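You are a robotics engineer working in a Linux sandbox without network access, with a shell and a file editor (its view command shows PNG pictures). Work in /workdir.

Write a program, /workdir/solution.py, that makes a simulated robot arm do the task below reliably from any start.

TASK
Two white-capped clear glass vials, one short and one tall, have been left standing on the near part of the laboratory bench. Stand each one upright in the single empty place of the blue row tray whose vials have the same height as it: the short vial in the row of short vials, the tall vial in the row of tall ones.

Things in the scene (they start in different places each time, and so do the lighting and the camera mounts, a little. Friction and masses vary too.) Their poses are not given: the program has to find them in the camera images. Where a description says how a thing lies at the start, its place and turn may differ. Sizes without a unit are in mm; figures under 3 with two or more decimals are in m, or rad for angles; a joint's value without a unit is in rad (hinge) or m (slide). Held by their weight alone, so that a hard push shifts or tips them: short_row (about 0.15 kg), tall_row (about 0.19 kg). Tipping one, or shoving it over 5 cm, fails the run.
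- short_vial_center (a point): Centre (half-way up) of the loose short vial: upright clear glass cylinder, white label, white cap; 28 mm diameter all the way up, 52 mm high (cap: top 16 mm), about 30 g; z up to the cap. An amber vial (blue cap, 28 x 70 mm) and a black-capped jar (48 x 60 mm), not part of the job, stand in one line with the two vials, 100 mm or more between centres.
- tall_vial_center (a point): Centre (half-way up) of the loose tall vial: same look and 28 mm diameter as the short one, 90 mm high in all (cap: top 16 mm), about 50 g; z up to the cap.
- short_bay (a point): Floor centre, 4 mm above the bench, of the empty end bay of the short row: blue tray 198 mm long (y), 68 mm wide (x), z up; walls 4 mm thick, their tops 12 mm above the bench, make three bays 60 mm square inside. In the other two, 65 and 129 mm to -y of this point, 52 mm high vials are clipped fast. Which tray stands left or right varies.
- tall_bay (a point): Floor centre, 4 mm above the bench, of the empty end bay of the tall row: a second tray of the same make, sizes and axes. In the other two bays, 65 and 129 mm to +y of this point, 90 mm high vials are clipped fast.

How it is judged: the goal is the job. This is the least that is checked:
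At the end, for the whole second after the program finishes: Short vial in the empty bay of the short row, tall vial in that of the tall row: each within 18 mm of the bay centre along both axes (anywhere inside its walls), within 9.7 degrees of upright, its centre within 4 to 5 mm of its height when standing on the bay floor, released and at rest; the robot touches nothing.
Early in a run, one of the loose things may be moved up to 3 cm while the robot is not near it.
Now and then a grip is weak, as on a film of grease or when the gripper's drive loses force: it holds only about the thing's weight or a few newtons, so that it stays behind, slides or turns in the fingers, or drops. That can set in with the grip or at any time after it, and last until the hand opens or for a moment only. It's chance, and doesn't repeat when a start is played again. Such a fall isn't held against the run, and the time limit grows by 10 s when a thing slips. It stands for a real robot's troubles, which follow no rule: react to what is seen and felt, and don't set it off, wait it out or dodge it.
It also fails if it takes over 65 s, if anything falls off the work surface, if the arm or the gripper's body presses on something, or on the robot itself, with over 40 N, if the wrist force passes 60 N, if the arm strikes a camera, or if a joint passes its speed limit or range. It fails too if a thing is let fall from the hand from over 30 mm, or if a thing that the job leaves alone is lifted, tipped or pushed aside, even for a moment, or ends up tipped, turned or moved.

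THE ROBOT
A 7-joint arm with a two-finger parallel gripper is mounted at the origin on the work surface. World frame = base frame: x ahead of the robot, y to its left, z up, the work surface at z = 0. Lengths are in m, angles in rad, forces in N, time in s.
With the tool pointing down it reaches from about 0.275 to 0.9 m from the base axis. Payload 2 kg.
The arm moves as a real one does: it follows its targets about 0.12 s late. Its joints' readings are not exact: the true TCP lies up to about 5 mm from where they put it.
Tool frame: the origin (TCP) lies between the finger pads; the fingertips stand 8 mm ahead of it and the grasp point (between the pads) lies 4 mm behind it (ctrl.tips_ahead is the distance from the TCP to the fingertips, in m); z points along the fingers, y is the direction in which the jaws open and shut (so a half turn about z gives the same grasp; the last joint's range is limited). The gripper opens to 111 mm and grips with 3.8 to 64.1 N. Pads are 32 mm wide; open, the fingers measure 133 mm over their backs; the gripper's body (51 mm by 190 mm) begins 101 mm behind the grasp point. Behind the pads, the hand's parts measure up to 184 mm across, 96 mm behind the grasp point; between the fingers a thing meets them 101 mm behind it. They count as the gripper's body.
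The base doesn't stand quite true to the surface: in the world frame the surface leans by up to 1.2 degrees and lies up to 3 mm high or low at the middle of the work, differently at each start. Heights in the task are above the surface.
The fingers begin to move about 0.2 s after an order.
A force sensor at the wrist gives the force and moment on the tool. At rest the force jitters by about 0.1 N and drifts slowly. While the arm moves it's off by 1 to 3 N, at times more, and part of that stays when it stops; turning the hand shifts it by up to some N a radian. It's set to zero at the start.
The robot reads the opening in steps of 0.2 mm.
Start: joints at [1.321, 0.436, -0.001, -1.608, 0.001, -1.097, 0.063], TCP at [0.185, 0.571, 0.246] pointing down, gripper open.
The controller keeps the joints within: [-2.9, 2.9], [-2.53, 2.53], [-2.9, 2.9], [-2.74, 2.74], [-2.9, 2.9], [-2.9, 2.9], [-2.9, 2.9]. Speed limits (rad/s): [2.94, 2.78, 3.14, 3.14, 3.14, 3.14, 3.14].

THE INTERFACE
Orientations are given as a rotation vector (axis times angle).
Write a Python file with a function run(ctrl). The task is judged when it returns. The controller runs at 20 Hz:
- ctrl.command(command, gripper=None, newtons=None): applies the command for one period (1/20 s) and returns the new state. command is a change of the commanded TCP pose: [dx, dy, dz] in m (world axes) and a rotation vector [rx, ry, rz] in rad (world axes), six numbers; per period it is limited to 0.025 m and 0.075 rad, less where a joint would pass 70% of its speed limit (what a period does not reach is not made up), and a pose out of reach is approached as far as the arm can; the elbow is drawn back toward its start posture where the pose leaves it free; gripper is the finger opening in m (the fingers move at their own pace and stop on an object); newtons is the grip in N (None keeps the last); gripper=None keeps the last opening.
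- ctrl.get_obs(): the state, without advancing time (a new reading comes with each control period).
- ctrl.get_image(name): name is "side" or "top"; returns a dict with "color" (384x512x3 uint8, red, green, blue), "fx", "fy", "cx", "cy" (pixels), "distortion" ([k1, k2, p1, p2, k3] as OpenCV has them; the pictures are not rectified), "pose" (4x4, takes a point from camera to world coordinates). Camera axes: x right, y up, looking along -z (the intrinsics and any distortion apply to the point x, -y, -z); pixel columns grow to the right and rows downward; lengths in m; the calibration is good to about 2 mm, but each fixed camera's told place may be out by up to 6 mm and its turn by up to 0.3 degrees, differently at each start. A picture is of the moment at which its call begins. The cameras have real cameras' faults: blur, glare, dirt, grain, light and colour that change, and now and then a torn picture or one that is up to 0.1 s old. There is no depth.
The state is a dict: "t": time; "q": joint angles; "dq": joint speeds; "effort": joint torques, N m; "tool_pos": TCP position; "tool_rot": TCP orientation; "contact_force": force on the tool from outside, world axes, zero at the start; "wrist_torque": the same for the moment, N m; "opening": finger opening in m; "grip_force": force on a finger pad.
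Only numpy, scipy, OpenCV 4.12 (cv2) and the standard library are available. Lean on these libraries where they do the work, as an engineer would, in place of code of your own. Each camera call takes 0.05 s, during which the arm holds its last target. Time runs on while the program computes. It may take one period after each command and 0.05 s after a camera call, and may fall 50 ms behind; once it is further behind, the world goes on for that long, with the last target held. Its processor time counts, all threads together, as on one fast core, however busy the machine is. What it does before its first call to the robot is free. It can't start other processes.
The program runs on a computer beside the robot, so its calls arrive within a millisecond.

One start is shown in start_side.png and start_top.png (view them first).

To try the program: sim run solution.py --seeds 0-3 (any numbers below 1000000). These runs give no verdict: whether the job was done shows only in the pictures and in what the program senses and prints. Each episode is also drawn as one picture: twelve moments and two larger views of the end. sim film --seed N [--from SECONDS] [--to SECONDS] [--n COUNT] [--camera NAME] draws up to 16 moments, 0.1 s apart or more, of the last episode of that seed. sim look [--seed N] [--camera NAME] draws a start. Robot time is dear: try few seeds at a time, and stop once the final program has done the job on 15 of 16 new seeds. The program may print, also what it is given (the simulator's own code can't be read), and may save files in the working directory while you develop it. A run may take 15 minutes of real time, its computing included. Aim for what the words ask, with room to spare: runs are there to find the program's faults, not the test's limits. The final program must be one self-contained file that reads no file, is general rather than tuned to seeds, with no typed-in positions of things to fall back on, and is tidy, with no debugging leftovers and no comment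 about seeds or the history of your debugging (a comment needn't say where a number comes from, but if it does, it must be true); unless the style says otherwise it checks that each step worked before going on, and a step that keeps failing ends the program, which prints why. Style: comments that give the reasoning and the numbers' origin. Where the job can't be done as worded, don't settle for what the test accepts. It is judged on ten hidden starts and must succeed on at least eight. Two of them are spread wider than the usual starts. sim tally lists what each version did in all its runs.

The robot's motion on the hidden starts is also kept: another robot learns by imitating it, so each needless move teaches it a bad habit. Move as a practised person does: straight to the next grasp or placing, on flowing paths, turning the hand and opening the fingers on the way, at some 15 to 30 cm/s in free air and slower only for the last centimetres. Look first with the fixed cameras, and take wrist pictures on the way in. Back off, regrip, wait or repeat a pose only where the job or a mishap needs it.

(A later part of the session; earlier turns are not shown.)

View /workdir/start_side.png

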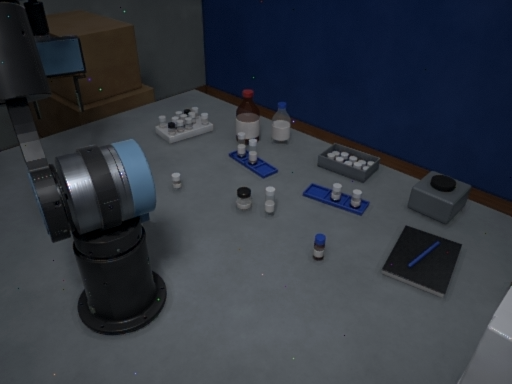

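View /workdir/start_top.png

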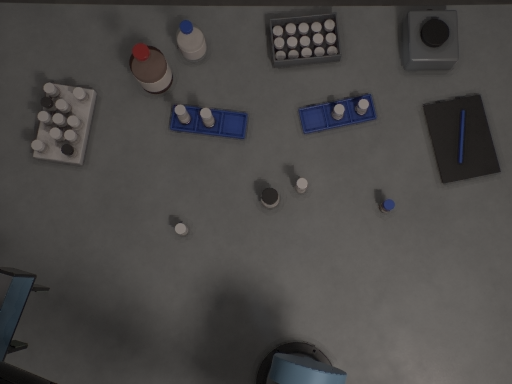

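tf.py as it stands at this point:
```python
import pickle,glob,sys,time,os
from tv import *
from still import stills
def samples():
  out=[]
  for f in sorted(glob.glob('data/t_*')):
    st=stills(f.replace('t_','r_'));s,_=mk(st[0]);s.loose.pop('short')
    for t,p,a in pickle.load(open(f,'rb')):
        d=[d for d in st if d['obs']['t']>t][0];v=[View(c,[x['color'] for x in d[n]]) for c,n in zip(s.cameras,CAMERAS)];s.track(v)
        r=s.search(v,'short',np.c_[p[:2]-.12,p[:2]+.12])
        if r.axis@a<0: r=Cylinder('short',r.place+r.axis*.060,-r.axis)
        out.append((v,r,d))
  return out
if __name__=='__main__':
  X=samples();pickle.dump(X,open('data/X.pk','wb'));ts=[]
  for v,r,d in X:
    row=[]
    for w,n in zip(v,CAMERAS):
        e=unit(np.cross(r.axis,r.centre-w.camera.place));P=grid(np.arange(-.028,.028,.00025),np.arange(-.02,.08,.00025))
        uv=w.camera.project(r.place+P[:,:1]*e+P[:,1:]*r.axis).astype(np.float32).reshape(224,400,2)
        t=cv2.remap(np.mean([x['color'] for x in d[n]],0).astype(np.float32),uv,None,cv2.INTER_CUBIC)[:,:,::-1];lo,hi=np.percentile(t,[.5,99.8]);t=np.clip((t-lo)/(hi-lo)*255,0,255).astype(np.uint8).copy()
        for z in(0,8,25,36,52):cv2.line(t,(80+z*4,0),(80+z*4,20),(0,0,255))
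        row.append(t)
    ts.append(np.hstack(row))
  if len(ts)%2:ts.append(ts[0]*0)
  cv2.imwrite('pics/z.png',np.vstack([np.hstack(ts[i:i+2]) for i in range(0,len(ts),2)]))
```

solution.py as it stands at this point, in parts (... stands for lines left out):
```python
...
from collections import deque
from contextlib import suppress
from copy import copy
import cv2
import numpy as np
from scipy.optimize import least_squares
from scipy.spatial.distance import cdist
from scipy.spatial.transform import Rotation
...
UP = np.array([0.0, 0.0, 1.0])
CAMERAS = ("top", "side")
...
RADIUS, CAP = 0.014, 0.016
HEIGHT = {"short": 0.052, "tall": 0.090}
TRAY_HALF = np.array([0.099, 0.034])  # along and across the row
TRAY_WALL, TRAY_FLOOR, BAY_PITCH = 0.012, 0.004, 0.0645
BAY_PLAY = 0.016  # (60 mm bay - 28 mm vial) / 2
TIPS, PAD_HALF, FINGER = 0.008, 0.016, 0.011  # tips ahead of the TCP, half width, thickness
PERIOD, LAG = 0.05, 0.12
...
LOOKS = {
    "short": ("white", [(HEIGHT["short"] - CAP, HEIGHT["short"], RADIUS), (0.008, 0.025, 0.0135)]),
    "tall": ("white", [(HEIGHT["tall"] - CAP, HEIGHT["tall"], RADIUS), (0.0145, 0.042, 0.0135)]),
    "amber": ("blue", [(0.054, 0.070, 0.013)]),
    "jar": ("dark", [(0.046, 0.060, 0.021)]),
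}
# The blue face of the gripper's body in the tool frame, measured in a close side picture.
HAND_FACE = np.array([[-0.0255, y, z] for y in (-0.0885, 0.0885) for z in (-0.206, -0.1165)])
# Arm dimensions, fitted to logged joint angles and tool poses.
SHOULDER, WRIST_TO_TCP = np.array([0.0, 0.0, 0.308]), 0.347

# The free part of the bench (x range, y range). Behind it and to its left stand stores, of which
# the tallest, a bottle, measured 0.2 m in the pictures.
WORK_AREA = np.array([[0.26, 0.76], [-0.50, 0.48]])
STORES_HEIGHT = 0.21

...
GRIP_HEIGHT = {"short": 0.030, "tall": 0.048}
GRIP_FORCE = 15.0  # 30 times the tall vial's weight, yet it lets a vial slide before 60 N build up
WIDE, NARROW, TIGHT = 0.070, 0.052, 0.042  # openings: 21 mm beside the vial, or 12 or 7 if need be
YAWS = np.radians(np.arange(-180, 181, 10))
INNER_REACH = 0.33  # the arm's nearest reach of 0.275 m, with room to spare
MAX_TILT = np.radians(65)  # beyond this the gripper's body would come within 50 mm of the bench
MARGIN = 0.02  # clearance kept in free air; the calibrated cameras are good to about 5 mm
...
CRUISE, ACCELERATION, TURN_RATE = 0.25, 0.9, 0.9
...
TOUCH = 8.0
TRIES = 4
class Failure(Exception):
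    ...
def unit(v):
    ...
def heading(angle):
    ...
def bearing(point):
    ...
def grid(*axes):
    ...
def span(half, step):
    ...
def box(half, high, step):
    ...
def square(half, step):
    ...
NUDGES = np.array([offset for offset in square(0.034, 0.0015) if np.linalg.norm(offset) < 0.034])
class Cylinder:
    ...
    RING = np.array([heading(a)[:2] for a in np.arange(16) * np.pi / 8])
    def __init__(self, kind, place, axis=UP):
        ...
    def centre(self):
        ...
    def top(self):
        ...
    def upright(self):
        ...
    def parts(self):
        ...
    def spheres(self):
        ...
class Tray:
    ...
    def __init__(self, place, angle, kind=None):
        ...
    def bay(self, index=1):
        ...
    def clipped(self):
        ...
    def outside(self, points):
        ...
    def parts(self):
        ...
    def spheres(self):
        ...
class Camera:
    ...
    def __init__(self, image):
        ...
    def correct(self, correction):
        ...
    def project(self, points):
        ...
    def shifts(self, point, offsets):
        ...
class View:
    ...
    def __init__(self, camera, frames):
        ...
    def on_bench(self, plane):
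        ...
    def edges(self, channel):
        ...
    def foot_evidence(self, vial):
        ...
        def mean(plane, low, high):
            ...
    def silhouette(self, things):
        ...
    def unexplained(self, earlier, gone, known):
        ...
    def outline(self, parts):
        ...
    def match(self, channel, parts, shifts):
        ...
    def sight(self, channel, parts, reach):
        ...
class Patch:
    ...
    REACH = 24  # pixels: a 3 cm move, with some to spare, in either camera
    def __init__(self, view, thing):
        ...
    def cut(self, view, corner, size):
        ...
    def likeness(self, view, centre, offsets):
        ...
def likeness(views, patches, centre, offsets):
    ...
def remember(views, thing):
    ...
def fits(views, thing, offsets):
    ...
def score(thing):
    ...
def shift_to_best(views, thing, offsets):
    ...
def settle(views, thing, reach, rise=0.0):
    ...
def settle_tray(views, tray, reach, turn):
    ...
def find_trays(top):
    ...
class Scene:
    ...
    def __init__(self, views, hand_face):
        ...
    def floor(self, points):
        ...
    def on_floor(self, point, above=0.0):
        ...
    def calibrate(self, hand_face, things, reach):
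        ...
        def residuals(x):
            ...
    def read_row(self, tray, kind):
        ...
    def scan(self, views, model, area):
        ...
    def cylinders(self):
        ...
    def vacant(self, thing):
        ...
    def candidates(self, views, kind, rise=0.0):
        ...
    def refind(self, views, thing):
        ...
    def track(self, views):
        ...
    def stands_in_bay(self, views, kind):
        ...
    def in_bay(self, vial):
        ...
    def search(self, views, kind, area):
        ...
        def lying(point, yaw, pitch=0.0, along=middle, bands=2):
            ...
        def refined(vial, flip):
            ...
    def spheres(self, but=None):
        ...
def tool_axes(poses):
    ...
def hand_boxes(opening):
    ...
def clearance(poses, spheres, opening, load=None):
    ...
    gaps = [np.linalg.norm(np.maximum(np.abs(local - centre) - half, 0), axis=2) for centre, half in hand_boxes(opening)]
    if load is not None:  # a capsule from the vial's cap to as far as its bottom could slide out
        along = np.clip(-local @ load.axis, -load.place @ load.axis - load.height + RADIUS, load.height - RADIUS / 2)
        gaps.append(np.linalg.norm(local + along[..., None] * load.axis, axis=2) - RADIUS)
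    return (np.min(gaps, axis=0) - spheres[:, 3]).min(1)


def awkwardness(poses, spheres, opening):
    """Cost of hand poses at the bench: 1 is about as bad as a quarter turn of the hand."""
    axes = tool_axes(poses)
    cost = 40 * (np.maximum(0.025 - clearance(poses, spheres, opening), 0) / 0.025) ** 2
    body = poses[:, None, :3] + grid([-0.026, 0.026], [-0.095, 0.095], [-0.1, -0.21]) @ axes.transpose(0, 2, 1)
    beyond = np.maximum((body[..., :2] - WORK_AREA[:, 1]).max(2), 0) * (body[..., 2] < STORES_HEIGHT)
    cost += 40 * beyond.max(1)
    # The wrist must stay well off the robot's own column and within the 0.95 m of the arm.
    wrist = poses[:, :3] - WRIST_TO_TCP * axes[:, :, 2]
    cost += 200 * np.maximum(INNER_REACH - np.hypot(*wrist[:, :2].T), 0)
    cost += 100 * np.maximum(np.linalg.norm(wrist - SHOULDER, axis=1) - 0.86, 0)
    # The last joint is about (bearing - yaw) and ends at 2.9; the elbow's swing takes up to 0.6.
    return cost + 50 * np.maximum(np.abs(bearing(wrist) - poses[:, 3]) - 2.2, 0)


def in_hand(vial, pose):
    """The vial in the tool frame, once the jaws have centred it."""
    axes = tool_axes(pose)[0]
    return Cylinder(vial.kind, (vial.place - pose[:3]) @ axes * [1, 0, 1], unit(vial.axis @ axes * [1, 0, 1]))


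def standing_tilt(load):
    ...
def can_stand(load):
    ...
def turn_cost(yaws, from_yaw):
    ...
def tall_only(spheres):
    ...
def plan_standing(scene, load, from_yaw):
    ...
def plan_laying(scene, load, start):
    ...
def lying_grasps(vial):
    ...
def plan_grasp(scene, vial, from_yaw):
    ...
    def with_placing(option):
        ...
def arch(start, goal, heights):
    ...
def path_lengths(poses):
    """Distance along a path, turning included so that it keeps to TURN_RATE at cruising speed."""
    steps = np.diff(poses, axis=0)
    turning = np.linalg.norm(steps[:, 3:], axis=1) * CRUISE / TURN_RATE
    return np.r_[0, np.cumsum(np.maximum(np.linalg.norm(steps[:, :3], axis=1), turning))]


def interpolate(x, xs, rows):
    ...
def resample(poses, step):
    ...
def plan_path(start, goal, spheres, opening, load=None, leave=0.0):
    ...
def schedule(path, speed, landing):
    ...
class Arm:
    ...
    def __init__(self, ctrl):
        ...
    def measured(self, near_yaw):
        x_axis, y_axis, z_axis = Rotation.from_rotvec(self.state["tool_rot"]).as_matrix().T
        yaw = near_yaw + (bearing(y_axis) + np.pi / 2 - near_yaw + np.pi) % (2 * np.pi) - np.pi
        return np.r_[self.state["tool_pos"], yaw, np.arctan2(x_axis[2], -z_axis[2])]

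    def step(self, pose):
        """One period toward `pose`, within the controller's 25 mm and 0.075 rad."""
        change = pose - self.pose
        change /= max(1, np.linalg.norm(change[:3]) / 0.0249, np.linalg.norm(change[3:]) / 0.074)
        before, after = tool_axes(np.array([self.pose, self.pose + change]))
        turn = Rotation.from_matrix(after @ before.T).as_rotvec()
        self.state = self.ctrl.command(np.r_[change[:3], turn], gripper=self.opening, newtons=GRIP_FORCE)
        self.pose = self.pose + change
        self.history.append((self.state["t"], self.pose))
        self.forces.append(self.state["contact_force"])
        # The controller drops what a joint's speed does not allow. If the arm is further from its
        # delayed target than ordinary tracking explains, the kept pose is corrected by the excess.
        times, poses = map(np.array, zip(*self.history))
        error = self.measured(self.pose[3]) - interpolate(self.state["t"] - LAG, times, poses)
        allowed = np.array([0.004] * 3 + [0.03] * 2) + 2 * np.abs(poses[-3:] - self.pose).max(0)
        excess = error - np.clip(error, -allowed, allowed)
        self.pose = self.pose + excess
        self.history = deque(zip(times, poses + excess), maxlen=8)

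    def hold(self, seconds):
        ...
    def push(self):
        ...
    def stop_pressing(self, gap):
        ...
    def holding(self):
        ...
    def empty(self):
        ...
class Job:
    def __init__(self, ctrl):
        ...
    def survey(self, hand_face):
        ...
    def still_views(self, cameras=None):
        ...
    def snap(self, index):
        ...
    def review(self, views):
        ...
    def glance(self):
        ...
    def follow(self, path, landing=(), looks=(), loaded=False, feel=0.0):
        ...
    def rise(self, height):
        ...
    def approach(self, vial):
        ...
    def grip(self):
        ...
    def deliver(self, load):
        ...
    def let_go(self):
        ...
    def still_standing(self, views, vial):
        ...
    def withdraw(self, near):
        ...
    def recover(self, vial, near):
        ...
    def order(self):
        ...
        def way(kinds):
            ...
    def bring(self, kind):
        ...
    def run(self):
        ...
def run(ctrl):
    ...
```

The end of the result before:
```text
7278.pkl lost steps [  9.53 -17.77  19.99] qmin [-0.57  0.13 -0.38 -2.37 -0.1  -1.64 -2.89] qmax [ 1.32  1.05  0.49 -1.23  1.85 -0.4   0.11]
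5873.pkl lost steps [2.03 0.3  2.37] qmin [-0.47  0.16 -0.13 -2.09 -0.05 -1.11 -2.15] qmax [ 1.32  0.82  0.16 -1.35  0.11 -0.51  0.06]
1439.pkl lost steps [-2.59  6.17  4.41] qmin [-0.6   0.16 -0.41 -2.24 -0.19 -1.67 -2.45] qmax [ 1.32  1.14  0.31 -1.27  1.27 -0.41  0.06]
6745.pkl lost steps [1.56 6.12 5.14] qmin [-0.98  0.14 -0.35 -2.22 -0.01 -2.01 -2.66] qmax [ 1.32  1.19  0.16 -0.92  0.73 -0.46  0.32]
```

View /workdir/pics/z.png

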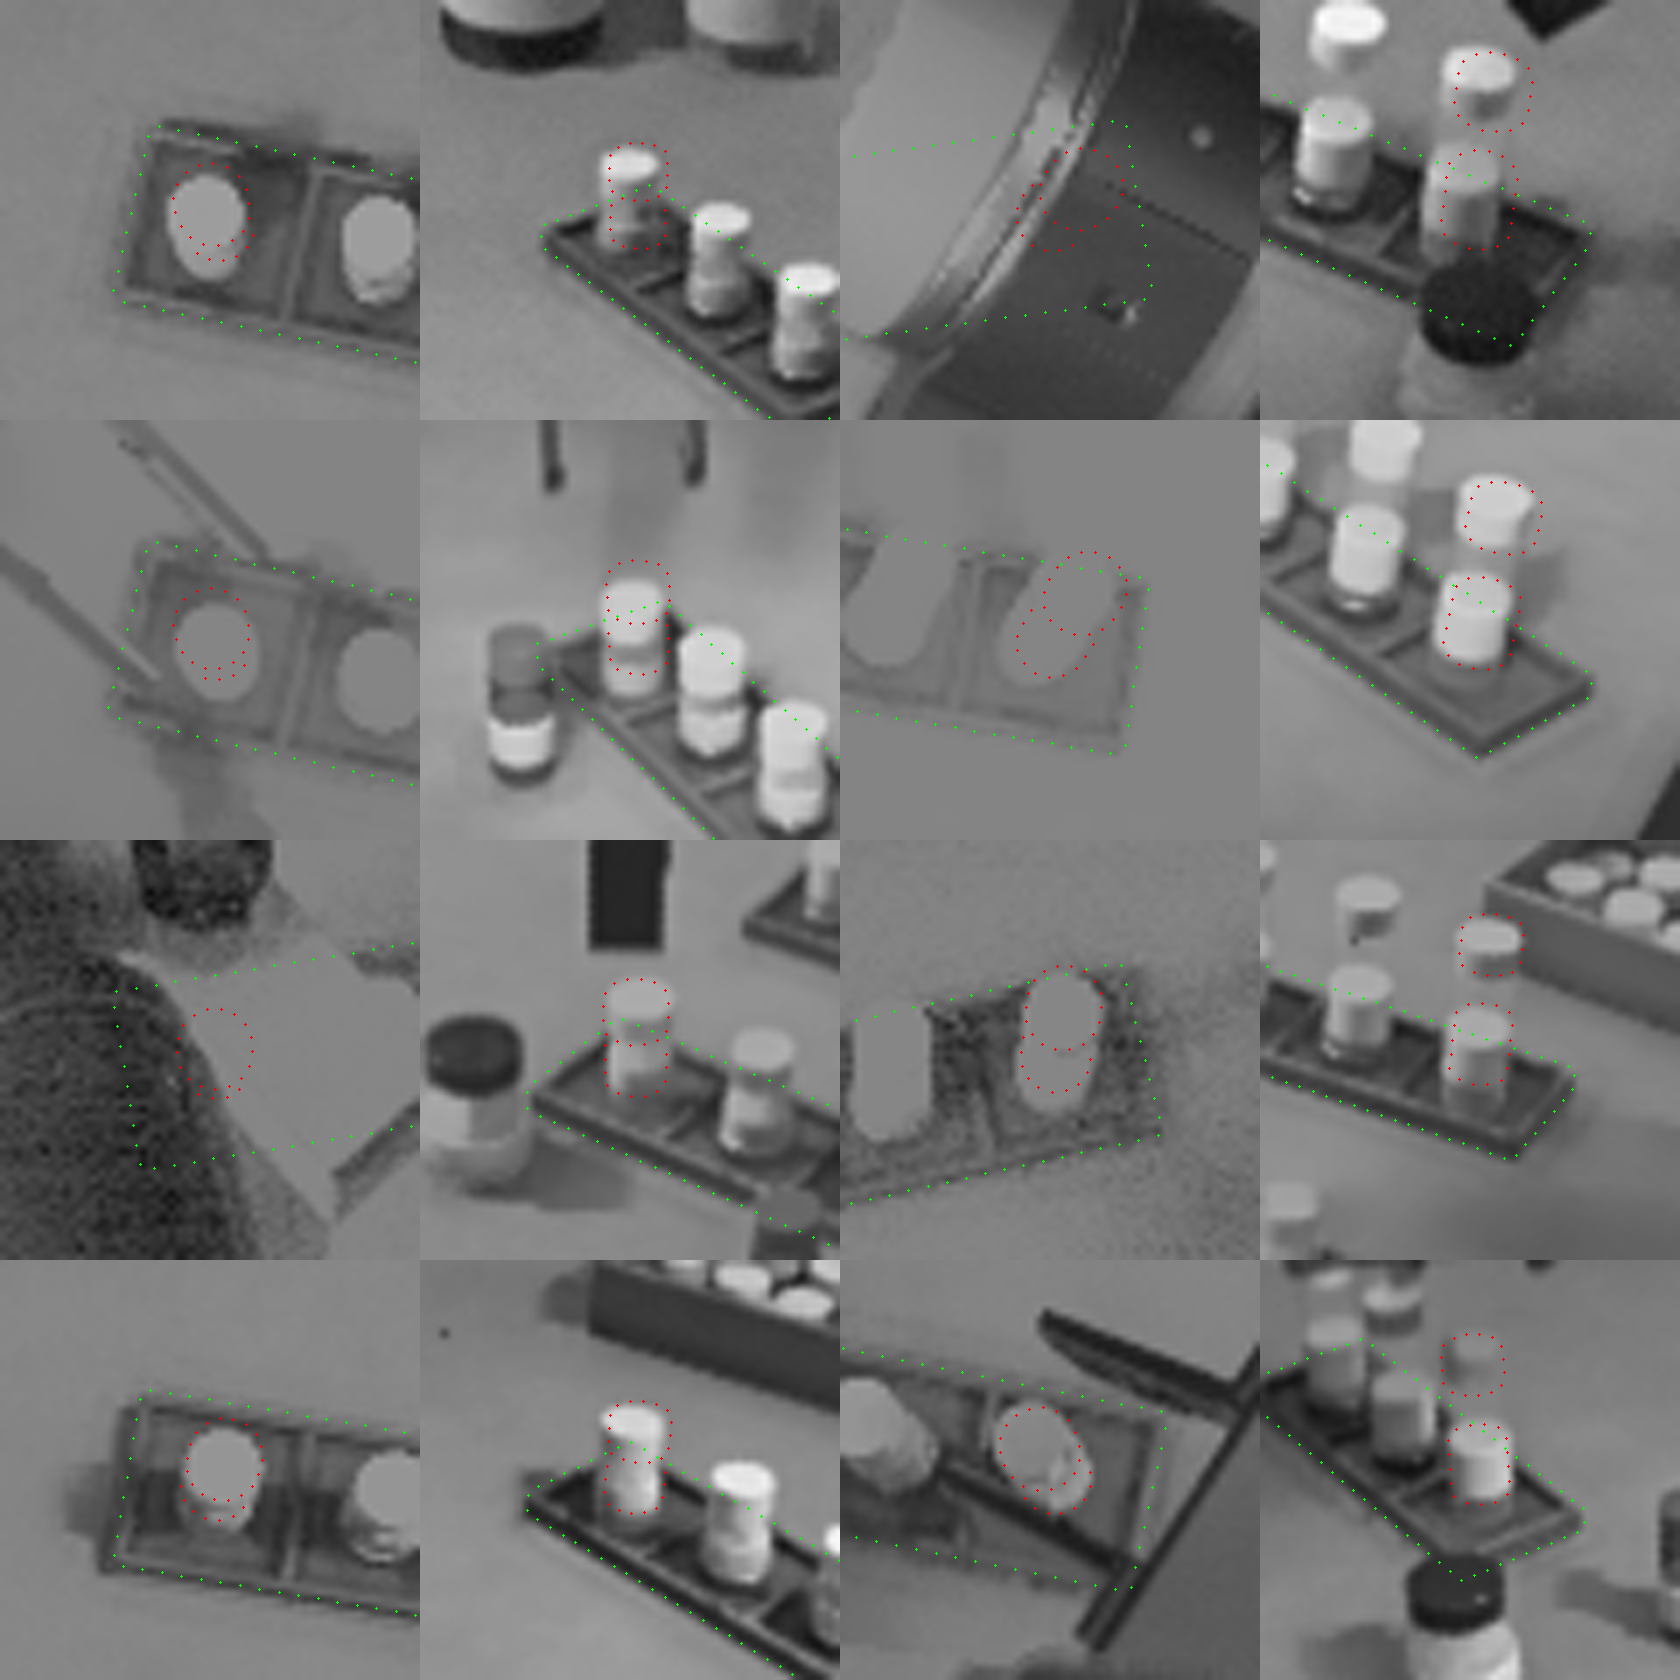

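```bash
cd /workdir; python3 - <<'E'
s=open('solution.py').read()
def rep(a,b):
    global s
    assert s.count(a)==1,a
    s=s.replace(a,b)
def cut(a,b,new):
    global s
    i=s.index(a);j=s.index(b,i);s=s[:i]+new+s[j:]
rep("SHOULDER, WRIST_TO_TCP = np.array([0.0, 0.0, 0.308]), 0.347","SHOULDER, UPPER_ARM, FOREARM, WRIST_TO_TCP = np.array([0.0, 0.0, 0.308]), 0.528, 0.422, 0.347")
rep('''def awkwardness(''','''def wrap(angle):
    return (angle + np.pi) % (2 * np.pi) - np.pi


def wrist_joints(poses):
    """The wrist's centre, its bend and the last joint's angle, taking the elbow as straight up."""
    x_axis, y_axis, z_axis = tool_axes(poses).transpose(2, 0, 1)
    wrist = poses[:, :3] - WRIST_TO_TCP * z_axis
    reach, turn = np.linalg.norm(wrist - SHOULDER, axis=1), bearing(wrist)
    slope = np.arcsin((wrist - SHOULDER)[:, 2] / reach) - np.arccos(
        np.clip((reach ** 2 + FOREARM ** 2 - UPPER_ARM ** 2) / (2 * reach * FOREARM), -1, 1))
    forearm = np.c_[np.cos(turn) * np.cos(slope), np.sin(turn) * np.cos(slope), np.sin(slope)]
    hinge = np.cross(z_axis, forearm)
    last = np.arctan2((x_axis * hinge).sum(1), (y_axis * hinge).sum(1))
    plumb = turn - poses[:, 3]  # what it is when the hand points down; settles whole turns
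    return wrist, np.arccos((forearm * z_axis).sum(1)), plumb + wrap(last - plumb)


def awkwardness(''')
cut("    # The wrist must stay well off","def in_hand(",'''    # The wrist must stay well off the robot's own column and within the arm's length. Stretched
    # out straight it is singular, and the last joint's 2.9 rad must leave room for elbow swing.
    wrist, bend, last = wrist_joints(poses)
    cost += 200 * np.maximum(INNER_REACH - np.hypot(*wrist[:, :2].T), 0)
    cost += 100 * np.maximum(np.linalg.norm(wrist - SHOULDER, axis=1) - 0.9 * (UPPER_ARM + FOREARM), 0)
    return cost + 20 * np.maximum(0.4 - bend, 0) + 50 * np.maximum(np.abs(last) - 2.3, 0)


''')
rep("near_yaw + (bearing(y_axis) + np.pi / 2 - near_yaw + np.pi) % (2 * np.pi) - np.pi","near_yaw + wrap(bearing(y_axis) + np.pi / 2 - near_yaw)")
rep("[0.004] * 3 + [0.03] * 2","[0.003] * 3 + [0.02] * 2")
rep('''    turning = np.linalg.norm(steps[:, 3:], axis=1) * CRUISE / TURN_RATE''','''    # Tilting swings the whole forearm and several joints at once, so it counts half as much again.
    turning = np.linalg.norm(steps[:, 3:] * [1, 1.5], axis=1) * CRUISE / TURN_RATE''')
open('solution.py','w').write(s)
E
cat > tq.py <<'E'
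import pickle,glob
from solution import *
np.set_printoptions(precision=2,suppress=True,linewidth=200)
for f in sorted(glob.glob('data/r_*'))[-7:]:
    log,_=pickle.load(open(f,'rb'));a=Arm.__new__(Arm);y=1.2;P=[]
    for *_,o in log: a.state=o;P.append(a.measured(y));y=P[-1][3]
    P=np.array(P);Q=np.array([o['q'] for *_,o in log]);w,b,l=wrist_joints(P);i=Q[:,6].argmin()
    print('q7 err',np.abs(l-Q[:,6]).max().round(2),'bend err',np.abs(b+Q[:,5]).max().round(2),'at min',Q[i,6].round(2),l[i].round(2),'last forces',np.array([o['contact_force'][2] for *_,o in log[-26:-12]]).round())
E
python3 tq.py; sim run dev.py --seeds 100-109 | grep -v -e 'stands_in_bay.*False' -e __init -e data/ -e printed -e drawn | cut -c1-150
```

```text
q7 err 0.38 bend err 0.25 at min -2.65 -2.9 last forces [ 0.  0.  0.  1.  0. -0.  0.  1.  0. -0. -0. -1.  0.  1.]
q7 err 0.41 bend err 0.23 at min -2.46 -2.75 last forces [ 0.  0.  0.  0.  0.  0.  0.  0.  0.  0.  0.  0. -0. -0.]
q7 err 3.15 bend err 1.11 at min -0.82 -0.79 last forces [-0. -0.  0.  0. -0.  0. -0. -0. -0.  0. -0. -0. -1. -0.]
q7 err 0.36 bend err 0.2 at min -2.89 -3.17 last forces [ 1.  1. -1. -1.  1.  0. 17. 17. 11.  1. -1. -0.  0. -0.]
q7 err 0.12 bend err 0.01 at min -2.15 -2.2 last forces [-1. -0. -0. -0. -0. -0. -0.  9. 30. 23.  1. -0. -1. -0.]
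q7 err 0.32 bend err 0.16 at min -2.45 -2.73 last forces [ 0. -0. -0. -0. -0.  0.  0.  0. -0. -0.  4.  4.  4.  0.]
q7 err 0.14 bend err 0.07 at min -2.66 -2.75 last forces [-0. -1. -0. -0. -0. -0. -0. -1. -0. -0. -1.  0.  0. -0.]
seed 100: ran (14.64 s, 0.39 s of it while the program computed)
  peaks (forces smoothed over 0.04 s; joint_speed as a share of its limit): {'wrist_N': 25.67, 'joint_speed': 0.21}
    2.39 track {'amber': array([ 433., -246.]), 'jar': array([531., 374.]), 'short': array([ 495., -191.]), 'tall': array([370., 214.])}{'short': arra
    2.39 follow moved pose [368. 245. 134.] [70. -0.] end-dz 86.6 zmax 0.246
    2.99 follow arrived pose [370. 214.  47.] [70.  0.] end-dz 0.0 zmax 0.134
    7.09 follow touched pose [ 651. -117.   49.] [70.  0.] end-dz 6.8 zmax 0.212
    8.24 stands_in_bay tall True [0.31 0.95] off [-1.  3.  0.]
    8.89 follow arrived pose [ 495. -191.   31.] [70.  0.] end-dz 0.0 zmax 0.125
    12.39 follow touched pose [544. 216.  33.] [70.  0.] end-dz 9.3 zmax 0.151
    13.24 follow arrived pose [544. 216. 108.] [70.  0.] end-dz 0.0 zmax 0.108
    13.34 stands_in_bay short True [0.7  0.89] off [-4. -0.  0.]
    Both vials are seen standing in their bays.
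seed 101: ran (13.25 s, 0.4 s of it while the program computed)
  peaks (forces smoothed over 0.04 s; joint_speed as a share of its limit): {'wrist_N': 31.44, 'joint_speed': 0.19}
    3.25 follow arrived pose [561. 281.  28.] [70.  0.] end-dz 0.0 zmax 0.246
    3.40 track {'amber': array([417.,  56.]), 'jar': array([ 461., -248.]), 'tall': array([489., -82.])}{'short': array([ 577., -141.]), 'tall': array
    6.85 follow touched pose [573. -77.  35.] [70.  0.] end-dz 9.6 zmax 0.200
    7.75 stands_in_bay short True [0.34 0.94] off [1. 2. 0.]
    8.45 follow arrived pose [489. -82.  47.] [60.  0.] end-dz 0.0 zmax 0.130
    10.90 follow touched pose [537.  73.  51.] [60.  0.] end-dz 9.3 zmax 0.138
    11.85 follow arrived pose [537.  73. 146.] [60.  0.] end-dz 0.0 zmax 0.146
    11.95 stands_in_bay tall True [0.62 0.98] off [1. 1. 0.]
    Both vials are seen standing in their bays.
seed 102: ran (16.64 s, 0.39 s of it while the program computed)
  peaks (forces smoothed over 0.04 s; joint_speed as a share of its limit): {'wrist_N': 27.33, 'joint_speed': 0.24}
    3.79 track {'amber': array([458., 230.]), 'jar': array([470.,  54.]), 'short': array([ 377., -372.]), 'tall': array([ 536., -113.])}{'short': arra
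    3.79 follow moved pose [519. -79. 126.] [70. -0.] end-dz 80.2 zmax 0.246
    4.49 follow arrived pose [ 536. -113.   46.] [70.  0.] end-dz 0.0 zmax 0.127
    7.64 follow touched pose [ 660. -279.   48.] [70.  0.] end-dz 7.7 zmax 0.201
    8.29 stands_in_bay tall True [0.19 0.79] off [ 4. -1.  0.]
    9.94 follow arrived pose [ 377. -372.   27.] [70.  0.] end-dz 0.0 zmax 0.128
    14.39 follow touched pose [633. 258.  35.] [70.  0.] end-dz 10.4 zmax 0.144
    15.24 follow arrived pose [633. 258. 109.] [70.  0.] end-dz 0.0 zmax 0.109
    15.34 stands_in_bay short True [0.97 0.85] off [0. 2. 0.]
    Both vials are seen standing in their bays.
seed 103: ran (13.9 s, 0.45 s of it while the program computed)
  peaks (forces smoothed over 0.04 s; joint_speed as a share of its limit): {'wrist_N': 26.78, 'joint_speed': 0.22}
    3.15 follow arrived pose [383. 192.  47.] [70.  0.] end-dz 0.0 zmax 0.246
    4.20 track {'amber': array([383., 285.]), 'jar': array([ 441., -107.]), 'short': array([ 394., -247.])}{'short': array([551., -43.]), 'tall': arra
    4.20 follow moved pose [429. 173. 139.] [70.  0.] end-dz 95.5 zmax 0.139
    5.60 follow touched pose [511. 168.  52.] [70.  0.] end-dz 8.5 zmax 0.146
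    7.70 stands_in_bay tall True [0.93 0.95] off [-4.  4.  0.]
    8.35 follow arrived pose [ 394. -247.   26.] [70.  0.] end-dz 0.0 zmax 0.125
    11.65 follow touched pose [540.  21.  32.] [70.  0.] end-dz 7.8 zmax 0.156
    12.50 follow arrived pose [540.  21. 108.] [70.  0.] end-dz 0.0 zmax 0.108
    12.60 stands_in_bay short True [0.54 0.91] off [-5.  0.  0.]
    Both vials are seen standing in their bays.
seed 104: ran (14.73 s, 0.43 s of it while the program computed)
  peaks (forces smoothed over 0.04 s; joint_speed as a share of its limit): {'wrist_N': 28.22, 'joint_speed': 0.25}
    3.28 track {'amber': array([448.,  94.]), 'jar': array([454., 266.]), 'short': array([ 515., -107.]), 'tall': array([ 541., -251.])}{'short': arra
    3.28 follow moved pose [432.  27. 163.] [71. -0.] end-dz 117.1 zmax 0.246
    4.98 follow arrived pose [ 541. -251.   46.] [70.  0.] end-dz 0.0 zmax 0.164
    7.63 follow touched pose [666. -82.  50.] [60.  0.] end-dz 9.4 zmax 0.139
    8.78 stands_in_bay tall True [0.49 0.92] off [-3.  4.  0.]
    9.43 follow arrived pose [ 515. -107.   29.] [60.  0.] end-dz 0.0 zmax 0.131
    12.48 follow touched pose [587. 184.  35.] [60.  0.] end-dz 11.1 zmax 0.150
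    13.33 follow arrived pose [587. 184. 108.] [60.  0.] end-dz 0.0 zmax 0.108
    13.43 stands_in_bay short True [0.88 0.86] off [-7.  2.  0.]
    Both vials are seen standing in their bays.
seed 105: ran (15.65 s, 0.4 s of it while the program computed)
  peaks (forces smoothed over 0.04 s; joint_speed as a share of its limit): {'wrist_N': 1.72, 'joint_speed': 0.25}
    4.25 track {'amber': array([396., 187.]), 'jar': array([ 476., -252.]), 'short': array([475., -90.]), 'tall': array([ 737., -412.])}{'short': arra
    4.25 follow moved pose [ 601. -169.  159.] [18. -0.] end-dz 111.6 zmax 0.246
    5.85 follow arrived pose [ 737. -412.   47.] [0. 0.] end-dz 0.0 zmax 0.159
    The tall vial is not in the hand; looking for it.
    7.15 follow arrived pose [ 737. -412.  132.] [0. 0.] end-dz 0.0 zmax 0.132
    8.15 follow arrived pose [ 737. -412.   47.] [0. 0.] end-dz 0.0 zmax 0.132
    The tall vial is not in the hand; looking for it.
    9.45 follow arrived pose [ 737. -412.  132.] [0. 0.] end-dz 0.0 zmax 0.132
    10.45 follow arrived pose [ 737. -412.   47.] [0. 0.] end-dz 0.0 zmax 0.132
    The tall vial is not in the hand; looking for it.
    11.75 follow arrived pose [ 737. -412.  132.] [0. 0.] end-dz 0.0 zmax 0.132
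    12.75 follow arrived pose [ 737. -412.   47.] [0. 0.] end-dz 0.0 zmax 0.132
    The tall vial is not in the hand; looking for it.
    14.05 follow arrived pose [ 737. -412.  132.] [0. 0.] end-dz 0.0 zmax 0.132
    Stopped: the tall vial is not in its bay after 4 grasps.
seed 106: ran (14.26 s, 0.36 s of it while the program computed)
  peaks (forces smoothed over 0.04 s; joint_speed as a share of its limit): {'wrist_N': 29.51, 'joint_speed': 0.21}
    3.96 follow arrived pose [536.  -1.  30.] [70.  0.] end-dz 0.0 zmax 0.246
    4.96 track {'amber': array([484., 224.]), 'jar': array([481., 119.]), 'tall': array([ 529., -353.])}{'short': array([683., -98.]), 'tall': array([
    4.96 follow moved pose [601. -15.  98.] [66.  0.] end-dz 71.6 zmax 0.100
    6.16 follow touched pose [685. -33.  36.] [60.  0.] end-dz 8.9 zmax 0.101
    6.91 stands_in_bay short True [0.54 0.87] off [-1.  2.  0.]
    8.56 follow arrived pose [ 529. -353.   49.] [60.  0.] end-dz 0.0 zmax 0.109
    11.96 follow touched pose [625. 101.  59.] [60.  0.] end-dz 15.3 zmax 0.145
    12.86 follow arrived pose [625. 101. 148.] [60.  0.] end-dz 0.0 zmax 0.148
    12.96 stands_in_bay tall True [0.81 0.91] off [ 1. -1.  0.]
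    Both vials are seen standing in their bays.
seed 107: ran (13.95 s, 0.5 s of it while the program computed)
  peaks (forces smoothed over 0.04 s; joint_speed as a share of its limit): {'wrist_N': 27.72, 'joint_speed': 0.2}
    3.55 follow arrived pose [590. 225.  28.] [70.  0.] end-dz 0.0 zmax 0.246
    5.50 follow touched pose [616. 146.  32.] [70.  0.] end-dz 8.1 zmax 0.095
    6.60 stands_in_bay short True [0.43 0.93] off [-4.  1.  0.]
    7.30 follow arrived pose [460. 172.  46.] [70.  0.] end-dz 0.0 zmax 0.124
    11.60 follow touched pose [ 553. -291.   53.] [80.  0.] end-dz 8.2 zmax 0.235
    12.55 follow arrived pose [ 553. -291.  148.] [80.  0.] end-dz 0.0 zmax 0.148
    12.65 stands_in_bay tall True [0.16 0.94] off [1. 2. 0.]
    Both vials are seen standing in their bays.
seed 108: ran (15.86 s, 0.36 s of it while the program computed)
  peaks (forces smoothed over 0.04 s; joint_speed as a share of its limit): {'wrist_N': 29.06, 'joint_speed': 0.17}
    3.16 follow arrived pose [567. 317.  50.] [70.  0.] end-dz 0.0 zmax 0.246
    3.31 track {'amber': array([478.,  85.]), 'jar': array([466., -39.]), 'short': array([ 427., -325.])}{'short': array([600., 159.]), 'tall': array(
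    7.31 follow touched pose [ 581. -122.   51.] [70.  0.] end-dz 7.5 zmax 0.225
    8.76 stands_in_bay tall True [0.88 0.27] off [ 0. -2.  0.]
    9.36 follow arrived pose [ 427. -325.   28.] [70.  0.] end-dz 0.0 zmax 0.121
    13.61 follow touched pose [604. 223.  41.] [70.  0.] end-dz 14.5 zmax 0.184
    14.46 follow arrived pose [604. 223. 111.] [70.  0.] end-dz 0.0 zmax 0.111
    14.56 stands_in_bay short True [0.72 0.69] off [-1.  1.  0.]
    Both vials are seen standing in their bays.
seed 109: ran (12.88 s, 0.43 s of it while the program computed)
  peaks (forces smoothed over 0.04 s; joint_speed as a share of its limit): {'wrist_N': 29.03, 'joint_speed': 0.23}
    3.63 follow arrived pose [442.  54.  28.] [70.  0.] end-dz 0.0 zmax 0.246
    3.78 track {'amber': array([ 476., -210.]), 'jar': array([455., 256.]), 'tall': array([ 480., -124.])}{'short': array([ 553., -228.]), 'tall': arr
    6.33 follow touched pose [ 558. -164.   38.] [70.  0.] end-dz 8.5 zmax 0.120
    7.23 stands_in_bay short True [0.25 0.9 ] off [-1.  1.  0.]
    7.93 follow arrived pose [ 480. -124.   50.] [70.  0.] end-dz 0.0 zmax 0.132
    10.58 follow touched pose [584.  80.  52.] [70.  0.] end-dz 11.0 zmax 0.140
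    11.48 follow arrived pose [584.  80. 145.] [70.  0.] end-dz 0.0 zmax 0.145
    11.58 stands_in_bay tall True [0.45 0.95] off [1. 1. 0.]
    Both vials are seen standing in their bays.
10 run
```

```bash
cd /workdir; cat > t105.py <<'E'
import pickle,glob
from tf import *
for f in sorted(glob.glob('data/r_*'))[-10:]:
    d=stills(f)[0];s,h=mk(d)
    if s.loose['tall'].place[0]>.7: break
print(f);v=s.first_views;L=dict(s.loose)
for k in HEIGHT: del s.loose[k]
for k in HEIGHT: print(k,[((c.place*1000).round()[:2].tolist(),c.fit) for c in s.candidates(v,k)])
th=[(t.parts(),col[t.kind]) for t in [*s.trays.values(),*L.values()]]
cv2.imwrite('pics/z.png',np.vstack([np.hstack([draw(w,th,(100,490,40,300),2) for w in v]),cv2.resize(np.hstack([d[n][0]['color'][40:300,100:490,::-1] for n in CAMERAS]),None,fx=2,fy=2)]))
E
python3 t105.py
```

View /workdir/pics/z.png

```text
data/r_1799216455426520565.pkl
short [([475.0, -90.0], array([1.2 , 0.36], dtype=float32)), ([475.0, -90.0], array([1.21, 0.35], dtype=float32))]
tall [([469.0, -86.0], array([1.01, 0.15], dtype=float32)), ([737.0, -412.0], array([0.57, 0.58], dtype=float32)), ([739.0, -430.0], array([0.59, 0.56], dtype=float32)), ([469.0, -86.0], array([1.01, 0.15], dtype=float32))]
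```

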